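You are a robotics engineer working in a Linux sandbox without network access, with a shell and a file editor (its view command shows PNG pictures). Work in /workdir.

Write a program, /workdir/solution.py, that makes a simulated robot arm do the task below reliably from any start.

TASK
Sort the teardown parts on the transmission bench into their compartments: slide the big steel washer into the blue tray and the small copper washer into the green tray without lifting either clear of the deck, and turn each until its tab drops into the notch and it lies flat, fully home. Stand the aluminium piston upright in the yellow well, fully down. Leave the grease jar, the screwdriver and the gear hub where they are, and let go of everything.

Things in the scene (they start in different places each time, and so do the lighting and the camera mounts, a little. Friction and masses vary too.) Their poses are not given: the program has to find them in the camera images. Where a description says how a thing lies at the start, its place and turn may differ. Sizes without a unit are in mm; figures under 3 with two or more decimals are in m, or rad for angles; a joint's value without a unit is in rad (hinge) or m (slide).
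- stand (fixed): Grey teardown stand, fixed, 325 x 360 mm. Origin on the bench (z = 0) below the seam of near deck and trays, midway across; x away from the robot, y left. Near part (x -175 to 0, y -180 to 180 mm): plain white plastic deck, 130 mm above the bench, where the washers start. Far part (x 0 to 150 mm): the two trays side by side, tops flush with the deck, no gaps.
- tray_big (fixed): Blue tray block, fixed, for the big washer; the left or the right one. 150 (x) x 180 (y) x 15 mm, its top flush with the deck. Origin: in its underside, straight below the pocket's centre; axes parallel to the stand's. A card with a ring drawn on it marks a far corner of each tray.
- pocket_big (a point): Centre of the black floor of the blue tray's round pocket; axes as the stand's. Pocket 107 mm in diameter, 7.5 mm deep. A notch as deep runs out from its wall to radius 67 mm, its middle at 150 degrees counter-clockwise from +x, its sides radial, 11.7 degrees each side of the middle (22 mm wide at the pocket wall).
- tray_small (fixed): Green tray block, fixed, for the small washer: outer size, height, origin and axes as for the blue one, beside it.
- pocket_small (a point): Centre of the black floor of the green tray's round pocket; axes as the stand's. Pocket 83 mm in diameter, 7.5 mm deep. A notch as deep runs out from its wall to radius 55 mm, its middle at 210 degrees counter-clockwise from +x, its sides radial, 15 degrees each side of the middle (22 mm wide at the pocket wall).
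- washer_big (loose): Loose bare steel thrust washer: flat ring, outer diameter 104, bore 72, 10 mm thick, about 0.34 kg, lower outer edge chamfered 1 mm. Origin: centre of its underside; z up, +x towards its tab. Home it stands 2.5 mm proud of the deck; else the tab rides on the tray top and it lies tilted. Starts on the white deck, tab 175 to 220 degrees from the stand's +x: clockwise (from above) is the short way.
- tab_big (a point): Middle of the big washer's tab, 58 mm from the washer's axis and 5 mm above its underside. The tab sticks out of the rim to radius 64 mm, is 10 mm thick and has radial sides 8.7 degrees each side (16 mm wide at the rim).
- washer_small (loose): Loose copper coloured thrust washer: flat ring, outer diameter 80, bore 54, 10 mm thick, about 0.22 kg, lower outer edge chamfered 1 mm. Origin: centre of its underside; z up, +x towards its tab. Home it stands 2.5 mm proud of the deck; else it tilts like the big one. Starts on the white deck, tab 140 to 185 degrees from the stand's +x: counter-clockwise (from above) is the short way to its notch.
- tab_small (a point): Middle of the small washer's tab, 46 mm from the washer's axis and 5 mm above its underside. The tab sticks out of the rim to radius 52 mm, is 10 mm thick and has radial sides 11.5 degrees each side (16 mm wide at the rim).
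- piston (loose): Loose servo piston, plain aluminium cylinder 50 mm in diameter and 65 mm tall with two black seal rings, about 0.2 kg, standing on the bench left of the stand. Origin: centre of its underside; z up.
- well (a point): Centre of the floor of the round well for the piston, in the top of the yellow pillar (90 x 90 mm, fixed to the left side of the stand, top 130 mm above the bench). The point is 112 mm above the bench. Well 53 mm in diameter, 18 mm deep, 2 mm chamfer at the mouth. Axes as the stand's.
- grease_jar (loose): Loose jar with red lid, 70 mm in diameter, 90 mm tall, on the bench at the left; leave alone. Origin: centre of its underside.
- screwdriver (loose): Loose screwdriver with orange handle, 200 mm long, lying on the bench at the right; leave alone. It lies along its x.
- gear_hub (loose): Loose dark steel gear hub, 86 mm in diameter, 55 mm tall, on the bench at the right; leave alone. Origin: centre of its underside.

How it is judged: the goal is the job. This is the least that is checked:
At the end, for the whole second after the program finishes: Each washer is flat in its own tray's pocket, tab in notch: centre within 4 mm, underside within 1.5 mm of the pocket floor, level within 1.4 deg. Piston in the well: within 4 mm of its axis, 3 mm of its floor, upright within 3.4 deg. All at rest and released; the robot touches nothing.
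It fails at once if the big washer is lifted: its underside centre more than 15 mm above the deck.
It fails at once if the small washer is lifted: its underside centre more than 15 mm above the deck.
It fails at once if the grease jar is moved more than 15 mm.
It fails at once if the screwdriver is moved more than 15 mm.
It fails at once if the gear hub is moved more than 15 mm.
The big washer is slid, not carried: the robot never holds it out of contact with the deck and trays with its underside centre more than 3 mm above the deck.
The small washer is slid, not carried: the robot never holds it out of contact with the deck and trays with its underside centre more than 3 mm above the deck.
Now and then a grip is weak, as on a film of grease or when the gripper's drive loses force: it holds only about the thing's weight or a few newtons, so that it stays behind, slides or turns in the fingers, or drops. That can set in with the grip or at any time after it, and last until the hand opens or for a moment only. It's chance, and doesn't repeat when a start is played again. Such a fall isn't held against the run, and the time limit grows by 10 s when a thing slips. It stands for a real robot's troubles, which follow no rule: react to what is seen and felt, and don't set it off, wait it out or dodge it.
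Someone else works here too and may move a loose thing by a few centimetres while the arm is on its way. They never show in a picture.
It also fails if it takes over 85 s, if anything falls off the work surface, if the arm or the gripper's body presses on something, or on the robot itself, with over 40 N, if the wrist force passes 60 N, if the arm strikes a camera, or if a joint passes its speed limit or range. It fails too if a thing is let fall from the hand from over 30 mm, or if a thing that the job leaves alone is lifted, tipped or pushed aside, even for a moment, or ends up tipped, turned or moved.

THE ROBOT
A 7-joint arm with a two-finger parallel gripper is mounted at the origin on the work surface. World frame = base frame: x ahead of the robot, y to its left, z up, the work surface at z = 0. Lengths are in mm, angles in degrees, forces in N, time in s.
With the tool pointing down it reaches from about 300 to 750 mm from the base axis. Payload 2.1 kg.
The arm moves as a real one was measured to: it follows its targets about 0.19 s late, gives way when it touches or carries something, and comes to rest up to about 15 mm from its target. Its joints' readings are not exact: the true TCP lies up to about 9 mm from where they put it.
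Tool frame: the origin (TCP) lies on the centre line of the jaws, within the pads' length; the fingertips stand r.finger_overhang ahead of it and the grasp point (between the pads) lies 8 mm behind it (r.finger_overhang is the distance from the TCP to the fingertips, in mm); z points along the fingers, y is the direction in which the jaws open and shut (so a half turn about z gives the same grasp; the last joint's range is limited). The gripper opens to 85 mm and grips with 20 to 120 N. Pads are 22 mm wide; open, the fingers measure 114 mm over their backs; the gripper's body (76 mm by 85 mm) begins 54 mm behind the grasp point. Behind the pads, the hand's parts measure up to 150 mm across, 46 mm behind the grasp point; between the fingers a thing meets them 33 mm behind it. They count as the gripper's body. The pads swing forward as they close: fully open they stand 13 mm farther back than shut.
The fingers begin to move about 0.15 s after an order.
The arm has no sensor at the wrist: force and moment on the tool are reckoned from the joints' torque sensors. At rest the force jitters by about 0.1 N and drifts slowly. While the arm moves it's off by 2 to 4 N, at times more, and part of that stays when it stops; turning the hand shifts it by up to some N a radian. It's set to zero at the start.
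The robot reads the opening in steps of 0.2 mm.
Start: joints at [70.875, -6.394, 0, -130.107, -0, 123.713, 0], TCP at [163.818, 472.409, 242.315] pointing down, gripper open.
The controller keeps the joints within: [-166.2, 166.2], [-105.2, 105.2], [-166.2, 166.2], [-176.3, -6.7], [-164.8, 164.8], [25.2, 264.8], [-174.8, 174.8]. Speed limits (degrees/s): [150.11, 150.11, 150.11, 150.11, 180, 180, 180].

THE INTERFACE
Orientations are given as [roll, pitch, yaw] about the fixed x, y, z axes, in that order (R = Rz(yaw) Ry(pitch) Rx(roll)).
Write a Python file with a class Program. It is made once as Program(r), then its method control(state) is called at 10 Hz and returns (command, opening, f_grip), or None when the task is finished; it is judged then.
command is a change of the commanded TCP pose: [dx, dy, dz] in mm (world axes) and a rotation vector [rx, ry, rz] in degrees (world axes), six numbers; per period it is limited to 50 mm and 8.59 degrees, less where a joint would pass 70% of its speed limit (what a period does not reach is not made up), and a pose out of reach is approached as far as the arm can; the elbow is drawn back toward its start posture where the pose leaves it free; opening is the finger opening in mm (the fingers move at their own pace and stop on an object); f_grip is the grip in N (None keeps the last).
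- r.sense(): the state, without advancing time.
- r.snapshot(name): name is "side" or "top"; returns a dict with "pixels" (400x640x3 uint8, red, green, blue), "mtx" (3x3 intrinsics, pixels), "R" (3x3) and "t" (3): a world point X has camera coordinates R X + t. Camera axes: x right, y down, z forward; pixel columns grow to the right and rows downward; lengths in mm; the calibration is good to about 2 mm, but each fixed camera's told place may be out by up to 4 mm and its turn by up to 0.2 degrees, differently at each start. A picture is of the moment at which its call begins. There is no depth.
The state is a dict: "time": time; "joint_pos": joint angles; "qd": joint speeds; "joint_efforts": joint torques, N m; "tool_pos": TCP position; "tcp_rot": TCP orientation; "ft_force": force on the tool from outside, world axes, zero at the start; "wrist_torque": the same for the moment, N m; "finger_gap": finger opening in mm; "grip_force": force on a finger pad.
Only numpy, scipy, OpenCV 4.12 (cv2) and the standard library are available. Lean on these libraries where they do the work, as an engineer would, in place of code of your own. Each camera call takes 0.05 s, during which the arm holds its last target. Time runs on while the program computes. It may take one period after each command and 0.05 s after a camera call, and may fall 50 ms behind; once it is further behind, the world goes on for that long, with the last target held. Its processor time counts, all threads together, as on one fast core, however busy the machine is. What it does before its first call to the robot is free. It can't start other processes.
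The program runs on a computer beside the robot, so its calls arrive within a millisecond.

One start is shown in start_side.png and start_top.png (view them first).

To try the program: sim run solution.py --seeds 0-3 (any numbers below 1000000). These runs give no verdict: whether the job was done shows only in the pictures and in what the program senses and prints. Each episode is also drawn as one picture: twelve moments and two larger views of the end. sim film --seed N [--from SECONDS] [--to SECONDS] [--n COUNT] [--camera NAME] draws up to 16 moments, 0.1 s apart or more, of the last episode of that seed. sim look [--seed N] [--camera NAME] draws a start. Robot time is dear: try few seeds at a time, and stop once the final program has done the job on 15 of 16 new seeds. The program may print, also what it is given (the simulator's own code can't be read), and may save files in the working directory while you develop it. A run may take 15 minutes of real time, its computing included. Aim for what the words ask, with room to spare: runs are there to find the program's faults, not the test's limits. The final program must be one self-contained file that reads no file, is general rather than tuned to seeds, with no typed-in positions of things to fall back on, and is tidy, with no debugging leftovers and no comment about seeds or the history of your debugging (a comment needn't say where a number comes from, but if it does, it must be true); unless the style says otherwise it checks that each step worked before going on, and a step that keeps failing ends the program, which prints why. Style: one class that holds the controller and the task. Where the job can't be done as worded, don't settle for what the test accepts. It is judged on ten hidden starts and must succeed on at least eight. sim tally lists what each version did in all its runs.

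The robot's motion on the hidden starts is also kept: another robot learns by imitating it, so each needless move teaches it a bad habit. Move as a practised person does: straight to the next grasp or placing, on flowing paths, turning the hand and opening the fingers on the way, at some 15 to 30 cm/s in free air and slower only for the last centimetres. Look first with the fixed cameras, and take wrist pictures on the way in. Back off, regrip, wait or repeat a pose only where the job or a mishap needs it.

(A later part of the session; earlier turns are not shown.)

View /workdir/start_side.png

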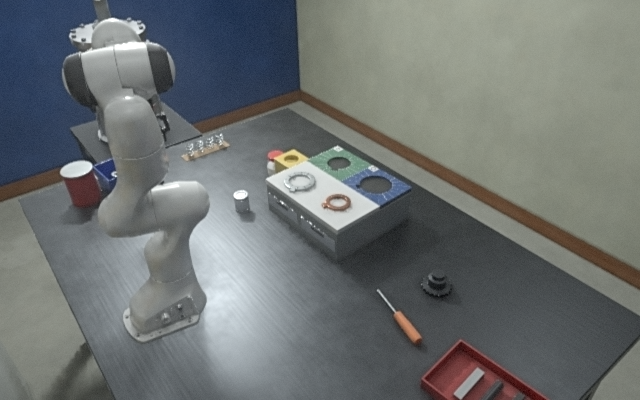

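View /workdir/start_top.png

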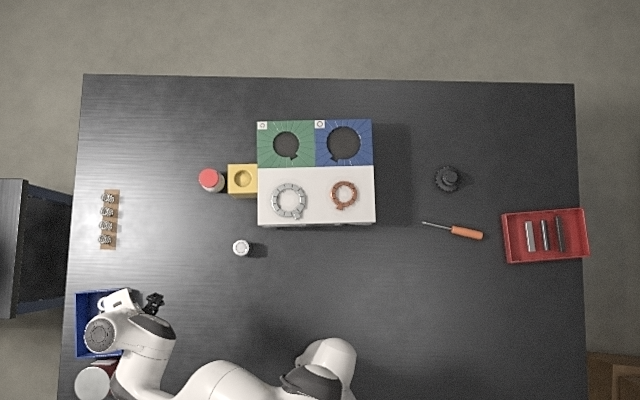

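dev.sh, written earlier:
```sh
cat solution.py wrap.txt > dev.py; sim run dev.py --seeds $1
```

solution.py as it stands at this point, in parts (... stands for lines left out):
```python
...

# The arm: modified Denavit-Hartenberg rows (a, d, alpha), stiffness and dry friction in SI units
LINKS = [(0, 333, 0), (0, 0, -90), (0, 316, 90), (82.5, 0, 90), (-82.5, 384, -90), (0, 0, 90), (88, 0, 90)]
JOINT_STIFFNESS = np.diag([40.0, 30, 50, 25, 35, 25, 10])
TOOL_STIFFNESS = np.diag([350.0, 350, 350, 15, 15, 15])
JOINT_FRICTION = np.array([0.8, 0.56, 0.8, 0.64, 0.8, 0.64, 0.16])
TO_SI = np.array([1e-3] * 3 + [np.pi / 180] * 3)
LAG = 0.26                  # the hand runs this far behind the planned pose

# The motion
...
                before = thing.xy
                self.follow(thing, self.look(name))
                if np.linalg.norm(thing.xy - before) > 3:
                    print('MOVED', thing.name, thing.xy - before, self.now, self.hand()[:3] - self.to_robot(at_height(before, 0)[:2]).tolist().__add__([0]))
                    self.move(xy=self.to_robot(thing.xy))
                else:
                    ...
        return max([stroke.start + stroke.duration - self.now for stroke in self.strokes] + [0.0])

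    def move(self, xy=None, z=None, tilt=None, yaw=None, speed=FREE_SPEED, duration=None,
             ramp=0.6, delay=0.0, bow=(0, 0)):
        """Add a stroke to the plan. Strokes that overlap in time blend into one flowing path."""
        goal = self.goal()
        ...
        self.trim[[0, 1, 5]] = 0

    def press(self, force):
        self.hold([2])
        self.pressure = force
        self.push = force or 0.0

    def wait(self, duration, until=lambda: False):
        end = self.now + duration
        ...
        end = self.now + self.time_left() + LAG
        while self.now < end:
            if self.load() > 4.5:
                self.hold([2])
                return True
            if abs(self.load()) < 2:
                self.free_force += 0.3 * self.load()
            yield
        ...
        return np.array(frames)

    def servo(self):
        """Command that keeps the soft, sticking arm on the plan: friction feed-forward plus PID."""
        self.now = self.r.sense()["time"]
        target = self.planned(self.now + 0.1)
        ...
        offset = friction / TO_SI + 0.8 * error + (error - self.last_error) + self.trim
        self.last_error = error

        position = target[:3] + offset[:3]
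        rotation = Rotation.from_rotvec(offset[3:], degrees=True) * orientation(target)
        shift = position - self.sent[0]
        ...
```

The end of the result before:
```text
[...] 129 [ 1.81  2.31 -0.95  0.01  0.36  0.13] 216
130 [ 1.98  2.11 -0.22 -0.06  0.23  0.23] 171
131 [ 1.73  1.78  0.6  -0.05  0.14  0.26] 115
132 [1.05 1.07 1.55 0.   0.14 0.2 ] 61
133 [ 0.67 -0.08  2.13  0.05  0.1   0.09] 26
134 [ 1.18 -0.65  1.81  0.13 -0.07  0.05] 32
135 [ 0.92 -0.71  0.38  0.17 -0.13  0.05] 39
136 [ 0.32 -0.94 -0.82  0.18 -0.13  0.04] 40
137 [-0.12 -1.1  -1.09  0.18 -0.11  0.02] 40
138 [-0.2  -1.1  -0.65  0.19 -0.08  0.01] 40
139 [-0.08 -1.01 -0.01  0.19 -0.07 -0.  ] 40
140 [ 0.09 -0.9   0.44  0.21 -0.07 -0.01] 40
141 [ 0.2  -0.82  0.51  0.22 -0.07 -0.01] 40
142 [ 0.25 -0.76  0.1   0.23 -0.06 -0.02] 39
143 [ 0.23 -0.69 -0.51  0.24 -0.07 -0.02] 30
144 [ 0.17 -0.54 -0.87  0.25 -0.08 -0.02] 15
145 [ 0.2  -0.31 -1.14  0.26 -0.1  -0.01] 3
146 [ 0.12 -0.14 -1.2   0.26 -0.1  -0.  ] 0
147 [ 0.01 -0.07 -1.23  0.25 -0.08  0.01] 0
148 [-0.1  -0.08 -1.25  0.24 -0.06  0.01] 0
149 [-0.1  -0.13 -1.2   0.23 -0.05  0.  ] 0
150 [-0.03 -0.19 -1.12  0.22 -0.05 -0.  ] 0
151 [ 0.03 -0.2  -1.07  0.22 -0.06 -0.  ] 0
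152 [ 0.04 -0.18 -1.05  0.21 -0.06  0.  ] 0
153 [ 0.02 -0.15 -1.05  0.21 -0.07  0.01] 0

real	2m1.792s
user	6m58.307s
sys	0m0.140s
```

```bash
cd /workdir; python3 - <<'E'
s=open('solution.py').read()
s=s.replace('''JOINT_STIFFNESS = np.diag([40.0, 30, 50, 25, 35, 25, 10])
TOOL_STIFFNESS = np.diag([350.0, 350, 350, 15, 15, 15])
JOINT_FRICTION = np.array([0.8, 0.56, 0.8, 0.64, 0.8, 0.64, 0.16])''','''JOINT_STIFFNESS = np.diag([64.0, 48, 80, 40, 56, 40, 16])
TOOL_STIFFNESS = np.diag([650.0, 650, 650, 30, 30, 30])
JOINT_FRICTION = np.array([0.7, 1.08, 1.0, 1.08, 1.3, 1.0, 0.3])''')
s=s.replace("LAG = 0.26                  # the hand runs this far behind the planned pose","PERIOD = 0.1\nLAG = 0.2                   # the hand runs this far behind the planned pose")
a=s.index('''        """Command that keeps''');b=s.index("        position = target[:3] + offset[:3]")
s=s[:a]+'''        """Command that keeps the soft, sticking arm on the plan: friction feed-forward plus PI."""
        error = self.pose_error(self.planned(self.state["time"] - LAG))
        self.now = self.r.sense()["time"]
        velocity = (self.planned(self.now + PERIOD / 2) - self.planned(self.now - PERIOD / 2)) / PERIOD + 2.5 * error
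        if self.pressure:
            self.base[2] -= np.clip(0.2 * (self.pressure - self.load()), -1.5, 2.0)
            self.base[2] = max(self.base[2], self.state["tool_pos"][2] - 14)
            velocity[2] = error[2] = 0
        target = self.planned(self.now + PERIOD)

        frames = self.joint_frames()
        axes, arms = frames[:, :3, 2], (self.state["tool_pos"] - frames[:, :3, 3]) / 1000
        jacobian = np.hstack([np.cross(axes, arms), axes]).T
        joint_speeds = np.linalg.pinv(jacobian) @ (velocity * TO_SI)
        stiffness = JOINT_STIFFNESS + jacobian.T @ TOOL_STIFFNESS @ jacobian
        friction = jacobian @ np.linalg.solve(stiffness, JOINT_FRICTION * np.tanh(joint_speeds / 0.02)) / TO_SI
        if self.pressure:
            friction[:2] += 3.0 * velocity[:2] / np.hypot(np.linalg.norm(velocity), 6.0)

        limit = np.array([10, 10, 8, 2, 2, 2])
        self.trim = np.clip(self.trim + (0.15 if self.pressure else 0.08) * error, -limit, limit)
        offset = friction + 0.25 * error + self.trim
        self.last_error = error

'''+s[b:]
s=s.replace('''        self.hold([2])
        self.pressure = force
        self.push = force or 0.0
''','''        self.hold([2])
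        self.pressure = force
        self.base[2] -= force / 2 if force else 0
''')
s=s.replace("ramp=0.6, delay","ramp=0.7, delay")
s=s.replace("self.hand()[:3] - self.to_robot(at_height(before, 0)[:2]).tolist().__add__([0]))","self.hand()[:3] - np.r_[self.to_robot(before), 0])")
open('solution.py','w').write(s)
E
sed -i "s/st\['time'\] + .1 - LAG/st['time'] - LAG/; s/push=s.push/push=st['tool_pos'][2]-s.base[2] if s.pressure else 0/" wrap.txt; bash dev.sh 2; python3 lg.py runs/5978_-771.pkl 0 33
```

```text
seed 2: ran (32.25 s, 0.05 s of it while the program computed)
  peaks (forces smoothed over 0.04 s; joint_speed as a share of its limit): {'wrist_N': 12.75, 'joint_speed': 0.38}; upsets: ['piston was moved 19 mm at 23.2 s']
  printed:
    big washer offset [ 1.18218893 -6.80521536 -0.62970847] 53.40599999999999 True
    direct False [-0.76510004  0.09508046] -0.3423546019109551
    search 11 [ 1.07552656 -0.65314307] -0.861489121459698
    small washer offset [ -4.09641484 -11.61072279  -0.82723211] 29.394 True
    direct True [0.46678833 1.03920158] -6.241080771808413
    MOVED piston [18.13546085 -6.35964536] 23.55 [ 10.34731102 -13.91333133 176.80490352]
    piston gap 48.852 [ 0.73116458 -0.86510845]
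    piston depth 0.5524104055174064 [-1.51952969  0.55410051]
    piston depth 0.559161301017383 [-1.1956878   0.52180203]
    runs/5978_-771.pkl
seed 2 drawn, picture: /workdir/pics/film_13_2.png
1 run
0.00 /take_wash/approach [163.7 472.1 241.2  70.9] e [ 0.0  0.0  0.0  0.1 -0.0 -0.0] F [0.0 0.0 0.0] L0.0 p0 g85.5 0
0.25 /take_wash/approach [163.7 472.1 241.2  70.9] e [ 0.0 -0.0  0.0  0.1 -0.0 -0.0] F [ 0.1 -0.1  0.1] L0.1 p0 g85.5 0
0.35 /take_wash/approach [164.5 470.9 240.0  70.7] e [ 0.1  0.1  1.0  0.2 -0.1  0.0] F [-0.3  0.2  0.1] L0.1 p0 g79.9 0
0.50 /take_wash/approach [170.7 464.2 236.0  69.8] e [-0.3 -0.6  3.8  0.3 -0.2  0.3] F [-1.1  0.1  0.5] L0.5 p0 g59.0 0
0.60 /take_wash/approach [178.8 455.6 233.4  68.6] e [-0.4 -2.2  4.9  0.3 -0.3  0.4] F [-0.6  1.0 -0.7] L-0.7 p0 g43.9 0
0.70 /take_wash/approach [192.7 440.8 230.8  67.1] e [-2.8 -2.0  5.2  0.4 -0.2  0.6] F [-0.5  1.5 -0.6] L-0.6 p0 g28.2 0
0.85 /take_wash/approach [217.4 412.4 228.1  64.5] e [-5.4 -1.7  3.4  0.4 -0.2  0.4] F [-0.8  0.6  0.1] L0.1 p0 g5.0 0
0.95 /take_wash/approach [232.8 392.8 226.6  62.7] e [-4.8 -2.4  1.7  0.4 -0.1  0.3] F [-1.0  1.3  1.2] L1.2 p0 g3.9 0
1.05 /take_wash/approach [250.0 369.7 223.9  60.6] e [-5.9  0.2  1.2  0.3 -0.1  0.4] F [ 0.1 -0.3  0.2] L0.2 p0 g3.9 0
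1.20 /take_wash/approach [273.2 336.4 219.4  57.7] e [-5.0  2.9  0.9  0.1 -0.2  0.4] F [-0.1  0.3  0.1] L0.1 p0 g3.9 0
1.30 /take_wash/approach [286.5 317.1 216.5  55.8] e [-2.2  1.7  0.5  0.0 -0.2  0.2] F [-1.4  0.0  0.3] L0.3 p0 g3.9 0
1.40 /take_wash/approach [302.3 295.6 213.1  53.7] e [-2.0  2.8  0.8 -0.0 -0.1  0.3] F [-0.5 -0.1 -0.3] L-0.3 p0 g3.9 0
1.55 /take_wash/approach [325.6 264.3 208.1  50.9] e [-1.1  3.5  0.9 -0.2 -0.1  0.2] F [-0.3 -1.4 -0.4] L-0.4 p0 g3.9 0
1.65 /take_wash/approach [339.5 245.7 205.7  49.0] e [ 1.1  1.6  0.1 -0.3 -0.1  0.1] F [-1.0  0.1  0.1] L0.1 p0 g3.9 0
1.75 /take_wash/approach [355.1 224.4 203.4  46.9] e [ 1.5  2.5 -0.8 -0.4  0.0  0.2] F [-0.4 -1.8 -0.4] L-0.4 p0 g3.9 0
1.90 /take_wash/approach [376.8 193.5 198.0  44.0] e [ 3.9  2.8 -0.2 -0.5 -0.1  0.2] F [-0.8 -0.4  0.3] L0.3 p0 g3.9 0
2.00 /take_wash/approach [391.0 175.8 194.9  42.2] e [ 5.9  0.0 -0.3 -0.5 -0.0  0.0] F [-1.4  0.7  0.0] L0.0 p0 g3.9 0
2.10 /take_wash/approach [408.4 154.9 191.9  40.1] e [ 4.6  0.5 -0.6 -0.3  0.1  0.1] F [-1.2 -0.1 -0.4] L-0.4 p0 g3.9 0
2.25 /take_wash/approach [434.0 121.4 187.5  37.4] e [ 3.0  3.4 -0.8  0.3  0.3 -0.2] F [-1.7 -0.4  0.3] L0.3 p0 g3.9 0
2.35 /take_wash/approach [448.2 103.1 185.1  35.4] e [ 5.0  1.2 -1.0  0.1  0.1 -0.1] F [-0.9 -0.1 -0.3] L-0.3 p0 g3.9 0
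2.45 /take_wash/approach [464.5  82.9 183.4  33.1] e [ 4.7  1.0 -1.3 -0.4 -0.1  0.1] F [-0.7 -0.1 -0.7] L-0.7 p0 g3.9 0
2.60 /take_wash/approach [487.4  53.7 180.9  30.5] e [ 4.0  2.0 -0.6 -0.5 -0.1  0.1] F [-0.1 -2.2  1.1] L1.1 p0 g3.9 0
2.70 take_wash/lower_unt [498.2  40.8 177.2  29.1] e [ 4.8  0.2 -0.7 -0.5 -0.1 -0.0] F [-0.1 -1.6  1.5] L0.0 p0 g3.9 0
2.80 take_wash/lower_unt [507.0  30.2 170.8  28.1] e [ 4.2  0.4 -1.8 -0.3 -0.0 -0.0] F [-0.4 -1.2  0.2] L-0.9 p0 g3.9 0
2.90 take_wash/lower_unt [512.7  22.4 164.2  27.5] e [ 3.2  2.2 -0.5 -0.0 -0.2  0.1] F [-0.5 -0.6 -0.9] L-2.0 p0 g3.9 0
3.00 take_wash/lower_unt [515.9  19.4 159.4  27.2] e [ 1.9  2.8  3.1  0.3 -0.3  0.1] F [-0.3 -1.8  0.2] L-0.6 p0 g3.9 0
3.10 take_wash/lower_unt [517.3  20.5 155.9  27.2] e [ 0.8  1.3  4.4  0.3 -0.3  0.0] F [-0.4 -2.0  0.1] L-0.5 p0 g3.9 0
3.20 take_wash/lower_unt [518.3  22.8 153.7  27.3] e [-0.2 -1.0  3.1  0.3 -0.2 -0.1] F [-0.4 -1.6  0.6] L-0.0 p0 g3.9 0
3.30 take_wash/lower_unt [518.8  24.2 151.9  27.4] e [-0.7 -2.4  1.5  0.2 -0.0 -0.1] F [-0.1 -1.7  1.1] L0.4 p0 g3.9 0
3.40 take_wash/lower_unt [518.6  23.9 149.6  27.3] e [-0.6 -2.1  0.3  0.1  0.0 -0.0] F [ 0.9 -1.0  0.7] L-0.0 p0 g3.9 0
3.50 take_wash/lower_unt [518.2  22.6 146.6  27.2] e [-0.1 -0.8 -0.2  0.1  0.0  0.0] F [-0.1 -2.2  1.1] L0.2 p0 g3.9 0
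3.60 take_wash/lower_unt [517.8  21.4 143.0  27.2] e [ 0.3  0.4 -0.2  0.1  0.0  0.1] F [ 0.3 -1.6  1.7] L0.6 p0 g3.9 0
3.70 take_wash/lower_unt [518.1  21.2 140.6  27.2] e [-0.1  0.6 -1.2  0.0  0.1  0.1] F [ 0.7 -1.2  2.7] L1.1 p0 g3.9 0
3.80 wash/fingers_s/wait [518.7  21.3 140.3  27.2] e [-0.6  0.5  0.0 -0.1  0.2  0.1] F [-5.3 -2.0 12.5] L10.9 p0 g3.9 6
3.90 wash/fingers_s/wait [518.7  21.3 140.4  27.2] e [-0.6  0.5 -0.0 -0.1  0.2  0.1] F [-5.3 -2.6 11.6] L10.1 p0 g3.9 5
4.00 wash/fingers_s/wait [518.9  22.1 140.7  27.2] e [-0.8 -0.3 -0.3 -0.2  0.2  0.0] F [-0.6 -0.9  2.5] L0.9 p0 g9.9 1
4.10 take_wash/fingers_s [518.7  24.9 140.5  27.5] e [-0.7 -3.1 -0.6 -0.2  0.2 -0.3] F [ 0.9 -2.5  0.7] L-0.9 p0 g24.8 1
4.20 take_wash/fingers_s [518.4  24.8 139.5  27.5] e [-0.3 -3.0 -0.7 -0.3  0.1 -0.2] F [-0.3 -2.5  1.1] L-0.4 p0 g39.7 1
4.30 take_wash/fingers_s [518.6  24.4 139.8  27.6] e [-0.5 -2.6 -1.4 -0.2  0.1 -0.3] F [-0.3  1.1  6.7] L5.1 p0 g52.8 47
4.40 take_wash/fingers_s [519.2  24.0 140.5  27.6] e [-1.1 -2.2 -2.1 -0.2  0.2 -0.4] F [ 1.0 -0.9  2.4] L0.8 p0 g53.4 50
4.50 wash/slide_was/wait [519.1  24.0 140.4  27.6] e [-1.0 -2.2  0.0 -0.2  0.2 -0.4] F [ 1.0 -0.0  4.2] L2.6 p3 g53.4 51
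4.65 wash/slide_was/wait [519.2  24.0 140.3  27.6] e [-1.1 -2.2  0.0 -0.2  0.2 -0.3] F [0.1 0.2 6.0] L4.4 p3 g53.4 52
4.75 wash/slide_was/wait [519.3  23.9 140.4  27.5] e [-1.2 -2.1  0.0 -0.2  0.2 -0.2] F [-0.1  1.2  5.3] L3.7 p3 g53.4 52
4.85 wash/slide_was/wait [519.7  23.5 140.6  27.1] e [-1.3 -2.2  0.0 -0.3  0.2 -0.0] F [0.4 1.8 2.4] L0.9 p4 g53.4 50
4.95 wash/slide_was/wait [520.8  21.6 140.6  26.3] e [-1.2 -2.0  0.0 -0.3  0.2  0.2] F [-1.3  2.2  2.5] L0.9 p5 g53.4 51
5.05 wash/slide_was/wait [523.2  17.4 140.5  25.0] e [-1.1 -1.3  0.0 -0.2  0.2  0.4] F [-2.2  2.5  2.1] L0.6 p6 g53.4 51
5.15 wash/slide_was/wait [527.0  10.4 140.4  23.1] e [-0.8 -0.1  0.0 -0.1  0.2  0.4] F [-2.0  2.2  2.9] L1.3 p7 g53.4 51
5.25 wash/slide_was/wait [532.2   1.4 140.3  20.5] e [-0.5  1.1  0.0  0.0  0.2  0.3] F [-2.4  2.6  2.6] L1.0 p7 g53.4 51
5.35 wash/slide_was/wait [538.6  -8.4 140.3  17.4] e [0.1 1.1 0.0 0.0 0.1 0.2] F [-4.0  2.9  4.2] L2.6 p8 g53.4 51
5.45 wash/slide_was/wait [545.8 -18.6 140.3  13.9] e [0.7 0.4 0.0 0.0 0.1 0.1] F [-3.0  2.7  3.0] L1.4 p9 g53.4 51
5.55 wash/slide_was/wait [553.5 -29.0 140.3  10.2] e [ 1.1 -0.6  0.0 -0.0  0.1 -0.1] F [-3.0  2.4  4.6] L3.0 p9 g53.4 51
5.65 wash/slide_was/wait [561.2 -39.2 140.7   6.5] e [ 1.4 -1.8  0.0 -0.1  0.0 -0.2] F [-3.0  2.6  3.8] L2.3 p10 g53.4 50
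5.75 wash/slide_was/wait [569.0 -50.0 140.8   2.7] e [ 1.7 -2.4  0.0 -0.2 -0.0 -0.2] F [-4.6  2.9  5.1] L3.6 p10 g53.4 50
5.85 wash/slide_was/wait [577.2 -61.5 141.0  -1.1] e [ 1.6 -2.3  0.0 -0.2  0.0 -0.2] F [-3.6  3.1  5.4] L3.9 p11 g53.4 50
5.95 wash/slide_was/wait [585.5 -73.3 141.2  -4.9] e [ 1.5 -1.9  0.0 -0.2  0.0 -0.2] F [-3.1  3.3  5.0] L3.4 p11 g53.4 50
6.05 wash/slide_was/wait [593.8 -85.0 141.3  -8.8] e [ 1.3 -1.7  0.0 -0.1  0.0 -0.1] F [-4.6  3.5  6.2] L4.6 p11 g53.4 49
6.15 wash/slide_was/wait [601.9 -96.3 141.4 -12.7] e [ 1.2 -1.8  0.0 -0.1  0.0 -0.1] F [-3.4  4.0  6.0] L4.4 p12 g53.4 49
6.25 wash/slide_was/wait [ 610.0 -107.2  141.6  -16.6] e [ 1.2 -2.3  0.0 -0.1 -0.0  0.0] F [-3.4  3.6  5.9] L4.4 p12 g53.4 49
6.35 wash/slide_was/wait [ 618.0 -118.1  141.6  -20.4] e [ 1.4 -2.8  0.0 -0.1 -0.1  0.1] F [-4.4  3.3  5.6] L4.0 p12 g53.4 50
6.45 wash/slide_was/wait [ 625.7 -129.5  141.5  -24.3] e [ 1.7 -2.9  0.0 -0.1 -0.2  0.1] F [-5.4  4.2  5.9] L4.4 p12 g53.4 51
6.55 wash/slide_was/wait [ 633.2 -140.7  141.4  -28.1] e [ 2.3 -3.0  0.0 -0.2 -0.3  0.1] F [-4.5  4.1  6.2] L4.6 p12 g53.4 51
6.65 wash/slide_was/wait [ 640.2 -151.7  141.2  -31.6] e [ 3.0 -2.9  0.0 -0.2 -0.4 -0.0] F [-4.3  4.5  6.3] L4.8 p12 g53.4 52
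6.75 wash/slide_was/wait [ 647.1 -162.6  140.9  -34.5] e [ 2.9 -1.5  0.0 -0.0 -0.4 -0.3] F [-3.2  3.2  6.4] L4.8 p12 g53.4 52
6.85 wash/slide_was/wait [ 652.8 -171.9  140.8  -36.8] e [ 2.6 -0.0  0.0  0.0 -0.4 -0.6] F [-4.7  4.0  7.3] L5.7 p11 g53.4 53
6.95 wash/slide_was/wait [ 657.1 -178.1  140.7  -38.4] e [ 2.3  0.8  0.0  0.1 -0.4 -0.8] F [-6.0  4.1  7.7] L6.1 p11 g53.4 53
7.05 wash/slide_was/wait [ 660.1 -181.3  140.7  -39.5] e [ 1.6  0.6  0.0  0.1 -0.4 -0.8] F [-7.2  2.7  8.2] L6.6 p11 g53.4 52
7.15 wash/slide_was/wait [ 661.8 -182.4  140.6  -40.1] e [ 1.0  0.1  0.0 -0.0 -0.3 -0.7] F [-7.6  2.2  8.4] L6.8 p10 g53.4 52
7.25 wash/slide_was/wait [ 662.0 -182.5  140.5  -40.4] e [ 1.1 -0.2  0.0 -0.2 -0.2 -0.6] F [-7.7  0.9  8.7] L7.1 p10 g53.4 52
7.35 wash/slide_was/wait [ 662.0 -182.5  140.4  -40.5] e [ 1.1 -0.1  0.0 -0.2 -0.2 -0.4] F [-8.4  1.7  9.8] L8.2 p9 g53.4 53
7.45 wash/slide_was/wait [ 662.1 -182.5  140.4  -40.6] e [ 1.0 -0.1  0.0 -0.1 -0.3 -0.4] F [-8.7  1.8  9.6] L8.0 p9 g53.4 53
7.55 wash/slide_was/wait [ 662.1 -182.4  140.6  -40.6] e [ 1.0 -0.2  0.0  0.0 -0.3 -0.4] F [-8.6  1.2  9.1] L7.5 p8 g53.4 53
7.65 wash/slide_was/wait [ 662.1 -182.4  140.6  -40.6] e [ 1.0 -0.2  0.0  0.1 -0.4 -0.4] F [-8.2  1.0  8.6] L7.0 p8 g53.4 52
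7.75 wash/slide_was/wait [ 662.1 -182.5  140.5  -40.7] e [ 1.0 -0.2  0.0 -0.1 -0.3 -0.3] F [-7.4  1.1  8.0] L6.4 p7 g53.4 52
7.85 wash/slide_was/wait [ 662.1 -182.6  140.3  -40.7] e [ 1.0 -0.1  0.0 -0.3 -0.3 -0.2] F [-7.2  1.6  7.6] L6.0 p7 g53.4 52
7.95 wash/slide_was/wait [ 662.2 -182.6  140.3  -40.8] e [ 0.9 -0.1  0.0 -0.4 -0.2 -0.2] F [-7.2  1.3  7.6] L6.0 p7 g53.4 52
8.05 wash/slide_was/wait [ 662.2 -182.5  140.4  -40.8] e [ 0.9 -0.1  0.0 -0.1 -0.3 -0.2] F [-6.8  1.4  7.7] L6.2 p7 g53.4 52
8.15 wash/slide_was/wait [ 662.3 -182.4  140.6  -40.8] e [ 0.8 -0.2  0.0  0.2 -0.4 -0.2] F [-7.4  0.8  7.9] L6.4 p7 g53.4 52
8.25 wash/slide_was/wait [ 662.3 -182.4  140.6  -40.8] e [ 0.8 -0.2  0.0  0.2 -0.4 -0.2] F [-7.7  1.0  7.7] L6.1 p6 g53.4 52
8.35 wash/slide_was/wait [ 662.3 -182.5  140.5  -40.9] e [ 0.8 -0.1  0.0 -0.0 -0.3 -0.1] F [-7.1  1.6  7.3] L5.7 p6 g53.4 52
8.45 wash/slide_was/wait [ 662.4 -182.6  140.3  -41.0] e [ 0.7 -0.0  0.0 -0.3 -0.2  0.0] F [-6.1  1.4  6.9] L5.3 p6 g53.4 52
8.55 wash/slide_was/wait [ 662.4 -182.6  140.2  -41.0] e [ 0.7  0.0  0.0 -0.4 -0.2  0.0] F [-6.4  1.1  7.1] L5.5 p6 g53.4 52
8.65 wash/slide_was/wait [ 662.5 -182.6  140.4  -41.0] e [ 0.6 -0.1  0.0 -0.2 -0.3  0.0] F [-7.9  0.6  8.1] L6.6 p5 g53.4 52
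8.75 wash/slide_was/wait [ 662.9 -182.5  140.7  -41.0] e [ 0.7 -0.1  0.0  0.2 -0.4  0.0] F [-6.0 -0.5  3.9] L2.4 p6 g53.4 51
8.85 wash/slide_was/wait [ 663.2 -182.5  140.8  -41.0] e [ 1.2 -0.1  0.0  0.4 -0.4  0.1] F [-5.7 -0.8  4.0] L2.4 p7 g53.4 50
8.95 wash/slide_was/wait [ 663.5 -182.7  140.6  -41.1] e [ 1.6  0.0  0.0  0.2 -0.3  0.1] F [-5.2  0.5  3.6] L2.0 p7 g53.4 51
9.05 wash/slide_was/wait [ 663.5 -182.7  140.4  -41.2] e [ 2.0  0.1  0.0 -0.1 -0.2  0.2] F [-5.3  0.5  4.8] L3.3 p8 g53.4 51
9.15 wash/slide_was/wait [ 663.6 -182.7  140.3  -41.2] e [ 1.9  0.1  0.0 -0.3 -0.2  0.2] F [-7.1  0.1  6.5] L4.9 p7 g53.4 52
9.25 wash/slide_was/wait [ 663.6 -182.6  140.3  -41.1] e [ 1.5  0.6  0.0 -0.1 -0.2  0.2] F [-7.5 -0.2  6.8] L5.3 p7 g53.4 52
9.35 wash/slide_was/wait [ 663.6 -182.5  140.4  -41.1] e [ 0.7  1.3  0.0  0.2 -0.1  0.2] F [-7.1 -0.6  7.1] L5.5 p7 g53.4 52
9.45 wash/slide_was/wait [ 663.6 -182.4  140.5  -41.1] e [-0.1  2.1  0.0  0.5 -0.0  0.2] F [-7.2 -1.6  6.9] L5.3 p7 g53.4 53
9.55 wash/slide_was/wait [ 663.6 -182.5  140.5  -41.1] e [-0.4  2.6  0.0  0.4 -0.0  0.2] F [-7.1 -1.3  7.3] L5.7 p7 g53.4 53
9.65 wash/slide_was/wait [ 663.6 -182.6  140.4  -41.2] e [-0.5  2.7  0.0  0.2  0.0  0.2] F [-6.0 -0.3  7.2] L5.6 p7 g53.4 53
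9.75 wash/slide_was/wait [ 663.5 -182.7  140.2  -41.3] e [-1.0  2.3  0.0  0.0  0.1  0.3] F [-5.2  0.5  6.8] L5.3 p7 g53.4 52
9.85 wash/slide_was/wait [ 663.5 -182.7  140.1  -41.3] e [-1.9  1.5  0.0 -0.1  0.3  0.4] F [-4.8  0.5  6.0] L4.5 p7 g53.4 53
9.95 wash/slide_was/wait [ 663.4 -182.7  140.1  -41.3] e [-2.8  0.6  0.0 -0.0  0.5  0.3] F [-4.0  0.1  5.0] L3.5 p7 g53.4 53
10.05 wash/slide_was/wait [ 663.4 -182.6  140.1  -41.2] e [-3.3  0.1  0.0  0.1  0.4  0.2] F [-3.4 -0.2  5.7] L4.2 p7 g53.4 53
10.15 wash/slide_was/wait [ 663.5 -182.7  140.2  -41.1] e [-3.4 -0.1  0.0  0.1  0.4  0.1] F [-3.7  0.1  5.0] L3.4 p8 g53.4 53
10.25 wash/slide_was/wait [ 663.5 -182.8  140.2  -41.1] e [-2.9 -0.5  0.0  0.0  0.5  0.2] F [-4.3  1.1  3.9] L2.4 p8 g53.4 53
10.35 wash/slide_was/wait [ 663.5 -182.8  140.1  -41.2] e [-2.0 -1.5  0.0 -0.1  0.5  0.2] F [-4.8  2.0  4.2] L2.7 p9 g53.4 53
10.45 wash/slide_was/wait [ 663.5 -182.9  140.1  -41.2] e [-1.0 -2.5  0.0 -0.2  0.4  0.3] F [-4.8  1.8  4.6] L3.1 p9 g53.4 53
10.55 wash/slide_was/wait [ 663.5 -182.8  140.1  -41.1] e [-0.5 -3.1  0.0 -0.2  0.4  0.2] F [-5.0  1.7  5.0] L3.5 p9 g53.4 53
10.65 wash/slide_was/wait [ 663.7 -182.8  140.1  -41.0] e [-0.5 -3.1  0.0 -0.1  0.4  0.0] F [-4.8  1.5  5.0] L3.4 p10 g53.4 52
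10.75 wash/slide_was/wait [ 664.2 -182.9  140.3  -40.8] e [-0.3 -2.5  0.0  0.1  0.2 -0.1] F [-5.8  0.6  5.6] L4.0 p10 g53.4 52
10.85 wash/slide_was/wait [ 664.5 -182.8  140.4  -40.8] e [ 0.5 -1.5  0.0  0.2 -0.1 -0.2] F [-7.1 -0.3  6.1] L4.5 p10 g53.4 52
10.95 wash/slide_was/wait [ 664.9 -182.9  140.4  -40.8] e [ 1.2 -0.4  0.0  0.1 -0.2 -0.2] F [-7.0 -0.2  5.9] L4.3 p10 g53.4 52
11.05 wash/slide_was/wait [ 665.0 -183.0  140.4  -40.8] e [ 1.7  0.3  0.0  0.1 -0.2 -0.2] F [-6.9  0.1  6.4] L4.8 p10 g53.4 52
11.15 wash/slide_was/wait [ 664.9 -182.9  140.3  -40.8] e [ 1.8  0.4  0.0 -0.0 -0.2 -0.1] F [-6.5 -0.4  7.5] L5.9 p10 g53.4 52
11.25 wash/slide_was/wait [ 664.9 -182.9  140.2  -40.8] e [ 1.2  1.0  0.0 -0.0 -0.2 -0.1] F [-6.4 -1.3  8.0] L6.5 p10 g53.4 52
11.35 wash/slide_was/wait [ 664.9 -182.8  140.2  -40.8] e [ 0.1  2.2  0.0  0.1 -0.0 -0.1] F [-5.6 -2.0  7.7] L6.2 p10 g53.4 52
11.45 wash/slide_was/wait [ 664.9 -182.7  140.2  -40.8] e [-1.0  3.3  0.0  0.3  0.1 -0.1] F [-5.5 -2.7  7.3] L5.8 p9 g53.4 53
11.55 wash/slide_was/wait [ 664.8 -182.7  140.3  -40.8] e [-1.6  4.0  0.0  0.3  0.2 -0.1] F [-4.8 -2.8  7.1] L5.5 p9 g53.4 53
11.65 wash/slide_was/wait [ 664.8 -182.8  140.2  -40.8] e [-1.8  4.0  0.0  0.3  0.2 -0.1] F [-3.7 -2.2  6.6] L5.0 p9 g53.4 53
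11.75 wash/slide_was/wait [ 664.7 -182.9  140.2  -40.9] e [-2.4  3.5  0.0  0.2  0.3 -0.1] F [-2.4 -1.1  6.7] L5.1 p9 g53.4 53
11.85 wash/slide_was/wait [ 664.6 -183.0  140.1  -40.9] e [-3.6  2.3  0.0  0.1  0.5 -0.0] F [-1.2 -0.6  6.6] L5.0 p9 g53.4 53
11.95 wash/slide_was/wait [ 664.5 -183.0  140.0  -40.9] e [-4.9  1.1  0.0  0.1  0.7 -0.0] F [-0.2 -1.1  6.1] L4.5 p9 g53.4 53
< truncated lines 131-189 >
...97.0 -164.1  140.3  -34.4] e [ 1.7 -0.7  0.0 -0.0  0.0  0.2] F [-3.1 -0.1  0.5] L0.1 p3 g29.4 31
18.10 wash/slide_was/wait [ 497.0 -164.1  140.3  -34.4] e [ 1.7 -0.7  0.0 -0.0  0.0  0.2] F [-3.0  0.0  0.6] L0.2 p4 g29.4 31
18.20 wash/slide_was/wait [ 497.1 -164.1  140.3  -34.3] e [ 1.7 -0.7  0.0 -0.0 -0.0  0.1] F [-4.1  0.1  2.7] L2.3 p5 g29.4 31
18.30 wash/slide_was/wait [ 497.5 -164.0  140.2  -34.1] e [ 1.7 -0.4  0.0  0.0  0.0  0.0] F [-4.9 -0.6  3.0] L2.6 p5 g29.4 31
18.40 wash/slide_was/wait [ 499.4 -163.3  140.2  -33.4] e [ 1.4  0.3  0.0  0.1  0.0 -0.2] F [-5.2 -1.8  2.8] L2.4 p6 g29.4 31
18.50 wash/slide_was/wait [ 503.3 -161.3  140.2  -32.3] e [ 0.7  1.1  0.0  0.2  0.1 -0.4] F [-4.5 -1.9  2.4] L2.0 p6 g29.4 31
18.60 wash/slide_was/wait [ 509.1 -157.4  140.2  -30.6] e [ 0.2  1.8  0.0  0.3  0.2 -0.4] F [-4.5 -3.0  2.4] L2.0 p7 g29.4 31
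18.70 wash/slide_was/wait [ 516.6 -151.4  140.2  -28.5] e [ 0.1  2.1  0.0  0.2  0.2 -0.3] F [-4.8 -3.1  3.2] L2.8 p7 g29.4 31
18.80 wash/slide_was/wait [ 525.4 -143.4  140.2  -25.9] e [ 0.2  1.9  0.0  0.3  0.2 -0.2] F [-4.0 -2.7  3.4] L3.0 p8 g29.4 31
18.90 wash/slide_was/wait [ 535.4 -134.0  140.2  -23.0] e [ 0.4  1.3  0.0  0.3  0.2 -0.1] F [-4.4 -2.9  2.8] L2.5 p8 g29.4 31
19.00 wash/slide_was/wait [ 546.1 -124.1  140.1  -19.8] e [ 0.3  0.6  0.0  0.4  0.2 -0.1] F [-3.9 -3.2  2.9] L2.5 p9 g29.4 31
19.10 wash/slide_was/wait [ 554.6 -115.7  140.5  -16.7] e [ 2.4  1.3  0.0  0.5 -0.2 -0.0] F [-8.1 -4.0  3.1] L2.8 p10 g29.4 32
19.20 wash/slide_was/wait [ 564.6 -107.1  140.8  -13.6] e [ 2.9  1.9  0.0  0.4 -0.1  0.0] F [-4.7 -3.8  4.8] L4.4 p10 g29.4 32
19.30 wash/slide_was/wait [576.4 -97.4 140.8 -10.4] e [ 1.8  1.3  0.0  0.3  0.1 -0.0] F [-4.0 -2.9  4.5] L4.1 p10 g29.4 32
19.40 wash/slide_was/wait [587.7 -87.9 140.9  -7.2] e [ 1.0  0.9  0.0  0.3  0.1 -0.0] F [-5.1 -4.9  4.6] L4.2 p10 g29.4 32
19.50 wash/slide_was/wait [598.3 -78.8 141.0  -4.0] e [ 1.0  1.1  0.0  0.3  0.1 -0.0] F [-4.5 -3.8  5.1] L4.7 p11 g29.4 32
19.60 wash/slide_was/wait [608.7 -69.7 140.9  -0.9] e [ 1.1  1.2  0.0  0.3 -0.0 -0.0] F [-4.2 -4.1  5.5] L5.1 p11 g29.4 32
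19.70 wash/slide_was/wait [619.2 -60.6 140.9   2.3] e [ 1.3  1.1  0.0  0.3 -0.0 -0.0] F [-4.5 -4.7  5.2] L4.9 p11 g29.4 32
19.80 wash/slide_was/wait [629.4 -51.5 140.9   5.4] e [ 1.6  1.2  0.0  0.3 -0.1  0.0] F [-5.1 -3.4  4.4] L4.1 p11 g29.4 32
19.90 wash/slide_was/wait [639.5 -42.5 140.9   8.6] e [ 2.1  1.4  0.0  0.3 -0.1  0.0] F [-4.2 -2.9  3.9] L3.5 p11 g29.4 32
20.00 wash/slide_was/wait [649.6 -33.7 140.8  11.5] e [ 2.3  1.5  0.0  0.2 -0.1  0.1] F [-4.4 -4.0  4.2] L3.8 p11 g29.4 32
20.10 wash/slide_was/wait [658.9 -25.9 140.8  14.1] e [ 2.1  1.5  0.0  0.2 -0.1  0.3] F [-5.2 -3.5  5.3] L5.0 p11 g29.4 32
20.20 wash/slide_was/wait [666.8 -19.6 140.7  16.2] e [ 1.6  1.7  0.0  0.2 -0.1  0.4] F [-5.0 -3.4  4.9] L4.5 p11 g29.4 32
20.30 wash/slide_was/wait [673.1 -14.8 140.6  17.8] e [ 0.8  1.6  0.0  0.2 -0.1  0.5] F [-4.6 -3.9  5.5] L5.2 p11 g29.4 32
20.40 wash/slide_was/wait [677.2 -11.9 140.3  18.8] e [ 0.1  1.7  0.0  0.1 -0.1  0.6] F [-4.2 -3.5  5.1] L4.8 p11 g29.4 32
20.50 wash/slide_was/wait [679.5  -9.8 139.2  19.5] e [-0.5  1.1  0.0  0.1 -0.1  0.4] F [-1.7 -0.5  2.8] L2.4 p10 g29.4 31
20.60 wash/slide_was/wait [679.9  -7.7 136.6  20.0] e [-0.3 -0.6  0.0  0.0 -0.2 -0.1] F [ 1.4 -2.5  0.9] L0.5 p9 g29.6 31
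20.70 wash/slide_was/wait [680.0  -7.2 134.5  20.3] e [ 0.0  0.0  0.0 -0.0 -0.2 -0.0] F [ 1.6 -1.5 -2.4] L-2.8 p2 g29.6 30
20.80 wash/slide_was/wait [680.3  -7.1 132.9  20.3] e [-0.3 -0.1  0.0 -0.0 -0.1 -0.0] F [-3.1 -0.9  3.1] L2.8 p0 g29.6 32
20.90 wash/release_w/wait [680.3  -7.2 133.0  20.2] e [ 0.0  0.0  0.0 -0.1 -0.1  0.0] F [-2.6 -0.8  2.3] L2.0 p0 g29.6 31
21.00 wash/release_w/wait [680.3  -7.2 133.1  20.1] e [ 0.0  0.0 -0.0 -0.2 -0.1  0.1] F [-1.7 -0.2  2.4] L2.0 p0 g29.6 31
21.10 wash/release_w/wait [680.3  -7.2 133.0  20.1] e [ 0.0 -0.0  0.0 -0.1 -0.1  0.1] F [-1.1  0.0  2.0] L1.7 p0 g29.6 31
21.20 wash/release_w/wait [680.3  -7.1 133.0  20.1] e [ 0.0 -0.0  0.1  0.0 -0.1  0.1] F [-1.5 -0.5  2.1] L1.7 p0 g29.6 31
21.30 wash/release_w/wait [680.3  -7.1 133.0  20.0] e [ 0.0 -0.0 -0.0  0.1 -0.1  0.1] F [-0.7 -0.6  0.8] L0.4 p0 g29.6 31
21.40 wash/release_w/wait [680.5  -7.2 133.5  19.9] e [-0.2  0.0  0.4 -0.1 -0.1  0.2] F [-1.1 -0.8 -2.6] L-3.0 p0 g29.6 30
21.50 place_pis/approach [681.5  -7.5 135.9  19.8] e [-1.2  0.4  3.0 -0.4  0.0  0.3] F [-1.0 -0.9 -1.4] L-1.8 p0 g19.3 0
21.60 place_pis/approach [683.4  -8.3 144.6  19.8] e [-3.1  1.2  4.7 -0.6  0.2  0.3] F [-0.7 -1.6 -1.1] L-1.5 p0 g4.8 0
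21.70 place_pis/approach [684.6  -9.0 157.9  19.8] e [-4.3  1.9  4.4 -0.5  0.3  0.3] F [-0.4 -1.5 -0.4] L-0.7 p0 g9.9 0
21.80 place_pis/approach [684.1  -7.5 171.1  20.0] e [-4.1  0.7  2.1 -0.2  0.5  0.1] F [-0.1 -1.6 -0.4] L-0.8 p0 g24.8 0
21.95 place_pis/approach [681.1  -0.1 183.0  20.7] e [-5.2 -2.4 -3.2  0.0  0.9 -0.5] F [ 0.8 -2.5  0.6] L0.2 p0 g47.2 0
22.05 place_pis/approach [673.7   7.6 183.3  20.8] e [-4.9 -2.8 -3.3  0.1  0.5 -0.7] F [ 0.7 -2.5 -0.6] L-1.0 p0 g61.9 0
22.15 place_pis/approach [662.1  19.5 180.1  20.8] e [-4.2 -3.3 -0.1  0.0 -0.1 -0.6] F [-1.1 -1.3  0.7] L0.3 p0 g76.0 0
22.30 place_pis/approach [641.2  42.1 176.0  20.7] e [-6.4 -2.2  4.0 -0.1 -0.4 -0.5] F [-0.5 -1.9 -1.1] L-1.5 p0 g85.1 0
22.40 place_pis/approach [626.0  58.9 175.6  20.6] e [-8.9 -0.6  4.4 -0.1 -0.4 -0.4] F [ 0.4 -3.5 -0.4] L-0.7 p0 g85.1 0
22.50 place_pis/approach [606.9  79.9 176.4  20.6] e [-7.8 -2.9  3.6 -0.1 -0.4 -0.4] F [ 0.0 -1.6 -1.0] L-1.4 p0 g85.1 0
22.65 place_pis/approach [576.2 111.6 179.6  20.8] e [-4.3 -6.5  0.4  0.1 -0.3 -0.6] F [-1.4 -0.1  0.2] L-0.2 p0 g85.1 0
22.75 place_pis/approach [557.1 129.4 181.2  20.7] e [-3.2 -5.6 -1.2 -0.0 -0.3 -0.5] F [ 0.3 -2.6  0.8] L0.4 p0 g85.1 0
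22.85 place_pis/approach [536.4 148.4 181.3  20.5] e [-0.5 -6.0 -1.3 -0.2 -0.3 -0.4] F [-0.7 -1.3 -1.0] L-1.4 p0 g85.1 0
23.00 place_pis/approach [507.1 174.9 180.6  20.5] e [ 1.6 -4.3 -0.6 -0.3 -0.3 -0.3] F [-0.7 -1.2  0.6] L0.2 p0 g85.1 0
23.10 place_pis/approach [489.8 190.8 180.1  20.4] e [ 0.9 -1.5 -0.1 -0.2 -0.3 -0.2] F [-0.8 -2.4 -0.5] L-0.9 p0 g85.1 0
23.20 place_pis/approach [470.6 210.1 179.6  20.3] e [ 2.0 -2.2  0.4 -0.2 -0.3 -0.2] F [-0.4 -1.7  0.1] L-0.2 p0 g85.1 0
23.35 place_pis/approach [443.0 238.4 179.8  20.5] e [ 3.2 -3.0  0.2 -0.1 -0.2 -0.3] F [-0.9 -0.1  0.1] L-0.2 p0 g85.1 0
23.45 place_pis/approach [428.5 252.0 179.7  20.4] e [ 2.4 -0.8  0.0 -0.0 -0.0 -0.3] F [-0.6 -1.8  0.5] L0.2 p0 g85.1 0
23.55 place_pis/approach [415.9 263.5 176.8  20.4] e [ 3.2 -0.1  0.1  0.0  0.1 -0.2] F [-0.9 -0.6  1.1] L0.7 p0 g85.1 0
23.70 place_pis/approach [403.1 273.4 165.0  20.3] e [ 5.6  0.7 -1.9  0.0  0.2 -0.1] F [-1.6 -0.6  1.4] L1.0 p0 g85.1 0
23.80 place_pis/approach [401.6 274.2 152.7  20.2] e [ 4.7  2.5 -5.6  0.0  0.5 -0.0] F [-1.4 -1.6  2.5] L2.2 p0 g85.1 0
23.90 place_pis/approach [404.5 271.7 134.6  20.2] e [ 4.4  4.1 -6.5 -0.1  0.6 -0.0] F [-2.2  0.2  1.3] L0.9 p0 g85.1 0
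24.05 place_pis/wait [412.7 264.7 104.7  19.7] e [ 6.6  6.0 -3.9 -0.0 -0.0  0.5] F [-0.5 -1.7  0.4] L0.1 p0 g85.1 0
24.15 place_pis/wait [416.8 262.3  88.8  19.6] e [ 5.8  6.7 -1.2 -0.0 -0.4  0.6] F [ 0.3 -1.5 -0.4] L-0.7 p0 g85.1 0
24.25 place_pis/wait [418.9 262.4  77.6  19.7] e [ 3.8  6.5  2.4 -0.0 -0.6  0.4] F [-0.3 -1.7 -0.5] L-0.9 p0 g85.1 0
24.35 place_pis/wait [419.8 264.4  72.1  20.0] e [ 2.9  4.5  5.0 -0.1 -0.6  0.2] F [-0.6 -2.3  0.1] L-0.3 p0 g85.1 0
24.45 place_pis/wait [420.1 266.8  70.6  20.1] e [ 2.7  2.1  4.8 -0.1 -0.5  0.0] F [-0.3 -1.5  0.1] L-0.2 p0 g85.1 0
24.55 place_pis/wait [420.3 268.4  70.0  20.2] e [ 2.5  0.5  1.8 -0.1 -0.2 -0.0] F [-0.4 -1.7  0.9] L0.5 p0 g85.1 0
24.65 place_pis/wait [420.9 269.0  67.9  20.2] e [ 1.8 -0.1 -1.8 -0.1 -0.0 -0.0] F [-0.6 -2.1  1.5] L1.1 p0 g85.1 0
24.75 place_pis/wait [421.6 268.6  63.3  20.1] e [ 1.2  0.2 -3.9 -0.1  0.1  0.0] F [-1.6 -0.8  0.8] L0.4 p0 g85.1 0
24.85 place_pis/wait [421.8 267.8  56.5  20.1] e [ 1.0  1.1 -3.8 -0.1  0.0  0.1] F [-0.5 -1.6  1.1] L0.7 p0 g85.1 0
24.95 place_pis/wait [421.5 267.0  49.5  20.1] e [ 1.3  1.9 -2.0 -0.1 -0.1  0.1] F [ 0.0 -1.6  0.2] L-0.2 p0 g85.1 0
25.05 place_pis/wait [420.8 266.6  44.0  20.0] e [ 2.0  2.2  0.4 -0.1 -0.2  0.1] F [-0.8 -1.1 -1.1] L-1.5 p0 g85.1 0
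25.15 _pis/fingers_s/wait [420.0 266.5  41.4  20.1] e [ 2.8  2.3  1.9  0.0 -0.3  0.1] F [-0.1 -0.9 -0.5] L-0.9 p0 g85.1 0
25.25 _pis/fingers_s/wait [420.2 267.1  41.5  20.2] e [ 2.6  1.8  1.7  0.0 -0.3  0.0] F [-0.4 -1.0 -0.9] L-1.2 p0 g85.1 0
25.35 _pis/fingers_s/wait [421.4 268.1  42.3  20.2] e [ 1.4  0.8  0.9  0.0 -0.1 -0.0] F [-0.9 -1.3 -1.1] L-1.4 p0 g79.5 0
25.45 place_pis/fingers_s [422.4 268.6  42.9  20.2] e [ 0.4  0.3  0.2  0.0 -0.0 -0.1] F [-1.6 -1.0 -0.5] L-0.9 p0 g65.8 0
25.55 place_pis/fingers_s [422.8 268.5  43.1  20.2] e [ 0.0  0.3  0.1  0.0  0.0 -0.1] F [-1.7 -0.6  1.0] L0.6 p0 g51.1 0
25.65 place_pis/fingers_s [423.2 268.7  43.7  20.2] e [-0.4  0.2 -0.5  0.0  0.1 -0.1] F [-1.5 -1.7 -2.2] L-2.6 p0 g48.9 52
25.75 place_pis/wait [423.5 268.0  43.5  20.2] e [-0.7  0.9 -0.3  0.1  0.1 -0.0] F [-1.1 -1.4 -2.1] L-2.4 p0 g48.9 52
25.85 place_pis/wait [423.8 267.6  43.5  20.0] e [-1.0  1.3 -0.3  0.1  0.1  0.1] F [-0.8 -1.3 -2.1] L-2.5 p0 g48.9 52
25.95 place_pis/wait [423.8 267.5  43.4  19.9] e [-1.0  1.4 -0.2  0.0  0.1  0.3] F [-0.1 -1.6 -0.7] L-1.1 p0 g48.9 52
26.05 place_pis/wait [423.7 267.6  43.5  19.7] e [-1.0  1.3  0.1 -0.0  0.0  0.5] F [-0.1 -1.5 -1.9] L-2.3 p0 g48.9 52
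26.15 place_pis/wait [423.7 268.6  44.8  19.6] e [-0.9  0.2  2.0 -0.3  0.0  0.5] F [-0.6 -2.1 -2.7] L-3.0 p0 g48.9 52
26.25 place_pis/wait [423.5 269.1  50.0  19.7] e [-0.7 -0.2  4.8 -0.3 -0.1  0.5] F [-1.6 -2.1 -4.1] L-4.5 p0 g48.9 52
26.35 place_pis/wait [423.5 268.9  61.5  19.7] e [-0.7  0.0  6.8 -0.3 -0.2  0.5] F [-0.6 -0.5 -3.8] L-4.2 p0 g48.9 52
26.45 place_pis/wait [424.4 268.6  80.3  19.7] e [-1.6  0.3  6.9 -0.1 -0.2  0.4] F [-0.2 -1.1 -4.2] L-4.6 p0 g48.9 52
26.55 place_pis/wait [425.9 268.8 104.8  19.7] e [-3.1  0.1  4.9  0.0 -0.0  0.4] F [-1.5 -2.6 -4.2] L-4.5 p0 g48.9 52
26.65 place_pis/wait [427.2 269.3 131.8  19.7] e [-4.4 -0.4  1.6  0.1  0.1  0.4] F [-1.3 -0.7 -2.4] L-2.7 p0 g48.9 52
26.75 place_pis/wait [427.8 270.0 157.2  19.8] e [-5.0 -1.1 -1.8  0.1  0.3  0.4] F [-0.8 -1.2 -1.7] L-2.0 p0 g48.9 52
26.85 place_pis/wait [427.1 270.0 177.1  19.8] e [-4.3 -1.1 -3.7  0.0  0.5  0.3] F [-1.3 -1.9 -0.2] L-0.6 p0 g48.9 52
26.95 place_pis/wait [426.4 268.6 189.9  19.9] e [-3.3  0.0 -4.0 -0.0  0.5  0.3] F [-1.2 -0.1 -1.7] L-2.1 p0 g48.9 52
27.05 place_pis/wait [427.9 264.8 195.7  19.9] e [-2.5  2.1 -2.9 -0.0  0.6  0.2] F [-1.5 -1.4 -2.1] L-2.5 p0 g48.9 52
27.15 place_pis/wait [432.6 259.0 196.8  20.0] e [-1.3  3.4 -1.5  0.0  0.4  0.2] F [-1.6 -0.9 -2.3] L-2.7 p0 g48.9 52
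27.25 place_pis/wait [441.0 251.6 196.1  20.0] e [ 0.7  3.0 -0.6 -0.0  0.3  0.1] F [-2.7 -0.5 -2.2] L-2.6 p0 g48.9 52
27.35 place_pis/wait [454.2 241.9 195.5  20.1] e [ 2.3  1.4  0.0 -0.1  0.2  0.1] F [-2.3  0.6 -2.6] L-3.0 p0 g48.9 52
27.45 place_pis/wait [472.0 228.8 195.4  20.1] e [ 2.9  0.5  0.1 -0.1  0.3  0.1] F [-1.5 -0.8 -1.9] L-2.3 p0 g48.9 52
27.55 place_pis/wait [492.8 212.8 195.6  20.0] e [ 2.6  1.2 -0.1 -0.1  0.3  0.2] F [-1.7 -1.0 -2.4] L-2.8 p0 g48.9 52
27.65 place_pis/wait [514.5 194.9 195.9  20.0] e [ 1.6  3.3 -0.4  0.1  0.3  0.2] F [-1.3 -0.4 -1.6] L-1.9 p0 g48.9 52
27.75 place_pis/wait [535.4 177.3 195.8  19.9] e [ 1.2  5.4 -0.3  0.2  0.3  0.3] F [-0.8 -1.2 -1.7] L-2.1 p0 g48.9 52
27.85 place_pis/wait [554.0 162.5 195.3  19.8] e [1.4 5.9 0.2 0.1 0.2 0.4] F [-0.7 -1.8 -2.5] L-2.9 p0 g48.9 52
27.95 place_pis/wait [569.3 151.4 194.4  19.8] e [1.7 5.2 1.1 0.0 0.1 0.4] F [ 0.1 -1.0 -2.1] L-2.5 p0 g48.9 52
28.05 place_pis/wait [580.7 144.5 193.3  19.8] e [1.5 3.7 2.2 0.0 0.0 0.3] F [-0.4 -1.4 -3.3] L-3.6 p0 g48.9 52
28.15 place_pis/wait [588.0 141.4 191.9  20.0] e [0.8 1.7 3.3 0.1 0.0 0.2] F [ 0.2 -0.9 -1.2] L-1.6 p0 g48.9 52
28.25 place_pis/wait [591.0 141.1 189.5  20.1] e [ 0.7 -0.2  3.9  0.1 -0.0  0.1] F [-1.2 -1.4 -1.4] L-1.8 p0 g48.9 52
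28.35 place_pis/lower_unt [590.5 141.1 186.2  20.1] e [ 1.8 -0.6  3.6  0.2 -0.3  0.1] F [-0.7 -1.0 -1.3] L0.0 p0 g48.9 52
28.45 place_pis/lower_unt [590.2 141.0 183.3  20.1] e [ 2.0 -0.5  1.9  0.3 -0.4  0.1] F [-0.1 -1.4 -1.8] L-0.4 p0 g48.9 52
28.55 place_pis/lower_unt [590.3 140.9 180.8  20.1] e [ 2.0 -0.4  0.8  0.3 -0.4  0.1] F [ 0.1 -1.7 -1.4] L0.1 p0 g48.9 52
28.65 place_pis/lower_unt [590.5 140.9 178.6  20.1] e [ 1.8 -0.4  0.8  0.3 -0.3  0.1] F [ 0.4 -1.6 -0.8] L0.5 p0 g48.9 52
28.75 place_pis/lower_unt [590.6 140.9 176.1  20.1] e [ 1.7 -0.4  0.8  0.3 -0.2  0.1] F [-0.0 -1.4 -1.1] L0.1 p0 g48.9 52
28.85 place_pis/wait [590.7 141.1 173.0  20.1] e [ 1.5 -0.6  0.0  0.2 -0.2  0.0] F [-0.6 -1.6  9.0] L10.2 p2 g48.9 53
28.95 place_pis/wait [591.0 141.1 172.9  20.2] e [ 1.3 -0.6  0.0  0.2 -0.1 -0.0] F [-1.9 -1.2  5.5] L6.7 p2 g48.9 52
29.05 place_pis/wait [591.1 141.1 173.0  20.2] e [ 1.2 -0.6  0.0  0.2 -0.1 -0.0] F [-2.3 -1.1  3.7] L4.9 p2 g48.9 52
29.15 place_pis/wait [591.1 141.1 173.0  20.2] e [ 1.2 -0.6  0.0  0.2 -0.1 -0.0] F [-2.1 -1.2  3.6] L4.8 p3 g48.9 52
29.25 place_pis/wait [591.1 141.1 173.0  20.2] e [ 1.2 -0.5  0.0  0.1 -0.1 -0.0] F [-2.3 -1.4  3.5] L4.7 p3 g48.9 52
29.35 place_pis/wait [591.1 141.0 173.0  20.2] e [ 1.2 -0.5  0.0  0.1 -0.1 -0.0] F [-2.3 -1.3  3.5] L4.7 p3 g48.9 52
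29.45 place_pis/wait [591.1 141.0 173.0  20.2] e [ 0.0  0.0  0.0  0.1 -0.2 -0.0] F [-2.4 -1.4  3.8] L5.0 p0 g48.9 52
29.55 place_pis/wait [591.1 141.0 172.9  20.2] e [-0.0  0.0  0.0  0.1 -0.2  0.0] F [-2.5 -1.4  3.7] L4.9 p0 g48.9 52
29.65 place_pis/wait [591.1 140.9 173.0  20.1] e [-0.1  0.1 -0.0  0.1 -0.2  0.0] F [-0.2 -1.6  1.2] L2.4 p0 g54.6 0
29.75 place_pis/wait [591.4 140.0 173.0  20.1] e [-0.4  1.0 -0.1  0.0 -0.1  0.1] F [-0.8 -1.6  0.5] L1.7 p0 g68.9 0
29.85 wait [591.6 139.2 173.0  20.0] e [-0.6  1.8 -0.1  0.0 -0.1  0.2] F [-1.2 -1.5  0.7] L1.8 p0 g82.4 0
29.95 wait [591.5 139.6 173.0  20.0] e [-0.5  1.4 -0.1  0.0 -0.1  0.2] F [-1.2 -1.7  0.6] L1.8 p0 g85.1 0
30.05 wait [591.3 140.7 173.1  20.1] e [-0.2  0.3 -0.1 -0.0 -0.1  0.1] F [-1.2 -1.8  0.5] L1.7 p0 g85.1 0
30.15 wait [591.6 141.8 174.5  20.2] e [-0.5 -0.7 -0.7 -0.1 -0.0 -0.0] F [-0.4 -1.3 -1.1] L0.1 p0 g85.1 0
30.25 wait [593.2 142.7 179.6  20.2] e [-2.1 -1.7 -0.9 -0.2  0.3 -0.1] F [-1.2 -0.9 -0.6] L0.6 p0 g85.1 0
30.35 wait [594.2 143.2 189.2  20.3] e [-3.1 -2.2 -0.1 -0.2  0.4 -0.1] F [-0.1 -0.6 -0.7] L0.4 p0 g85.1 0
30.45 wait [594.6 143.4 202.2  20.3] e [-3.6 -2.4  0.3 -0.3  0.4 -0.1] F [-1.3 -1.4 -1.1] L0.1 p0 g85.1 0
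30.55 wait [594.5 143.3 215.1  20.2] e [-3.4 -2.3 -0.7 -0.4  0.5 -0.1] F [-0.6 -1.0 -0.7] L0.5 p0 g85.1 0
30.65 wait [593.7 143.0 224.3  20.2] e [-2.7 -1.9 -2.8 -0.5  0.6 -0.0] F [-0.7 -1.3 -0.2] L1.0 p0 g85.1 0
30.75 wait [593.0 142.7 228.1  20.2] e [-2.0 -1.6 -4.6 -0.5  0.6 -0.0] F [-0.3 -1.0 -0.1] L1.0 p0 g85.1 0
30.85  [592.7 142.6 228.0  20.2] e [-2.0 -1.6 -4.6 -0.5  0.6 -0.0] F [-0.2 -1.3 -0.9] L0.3 p0 g85.1 0
```

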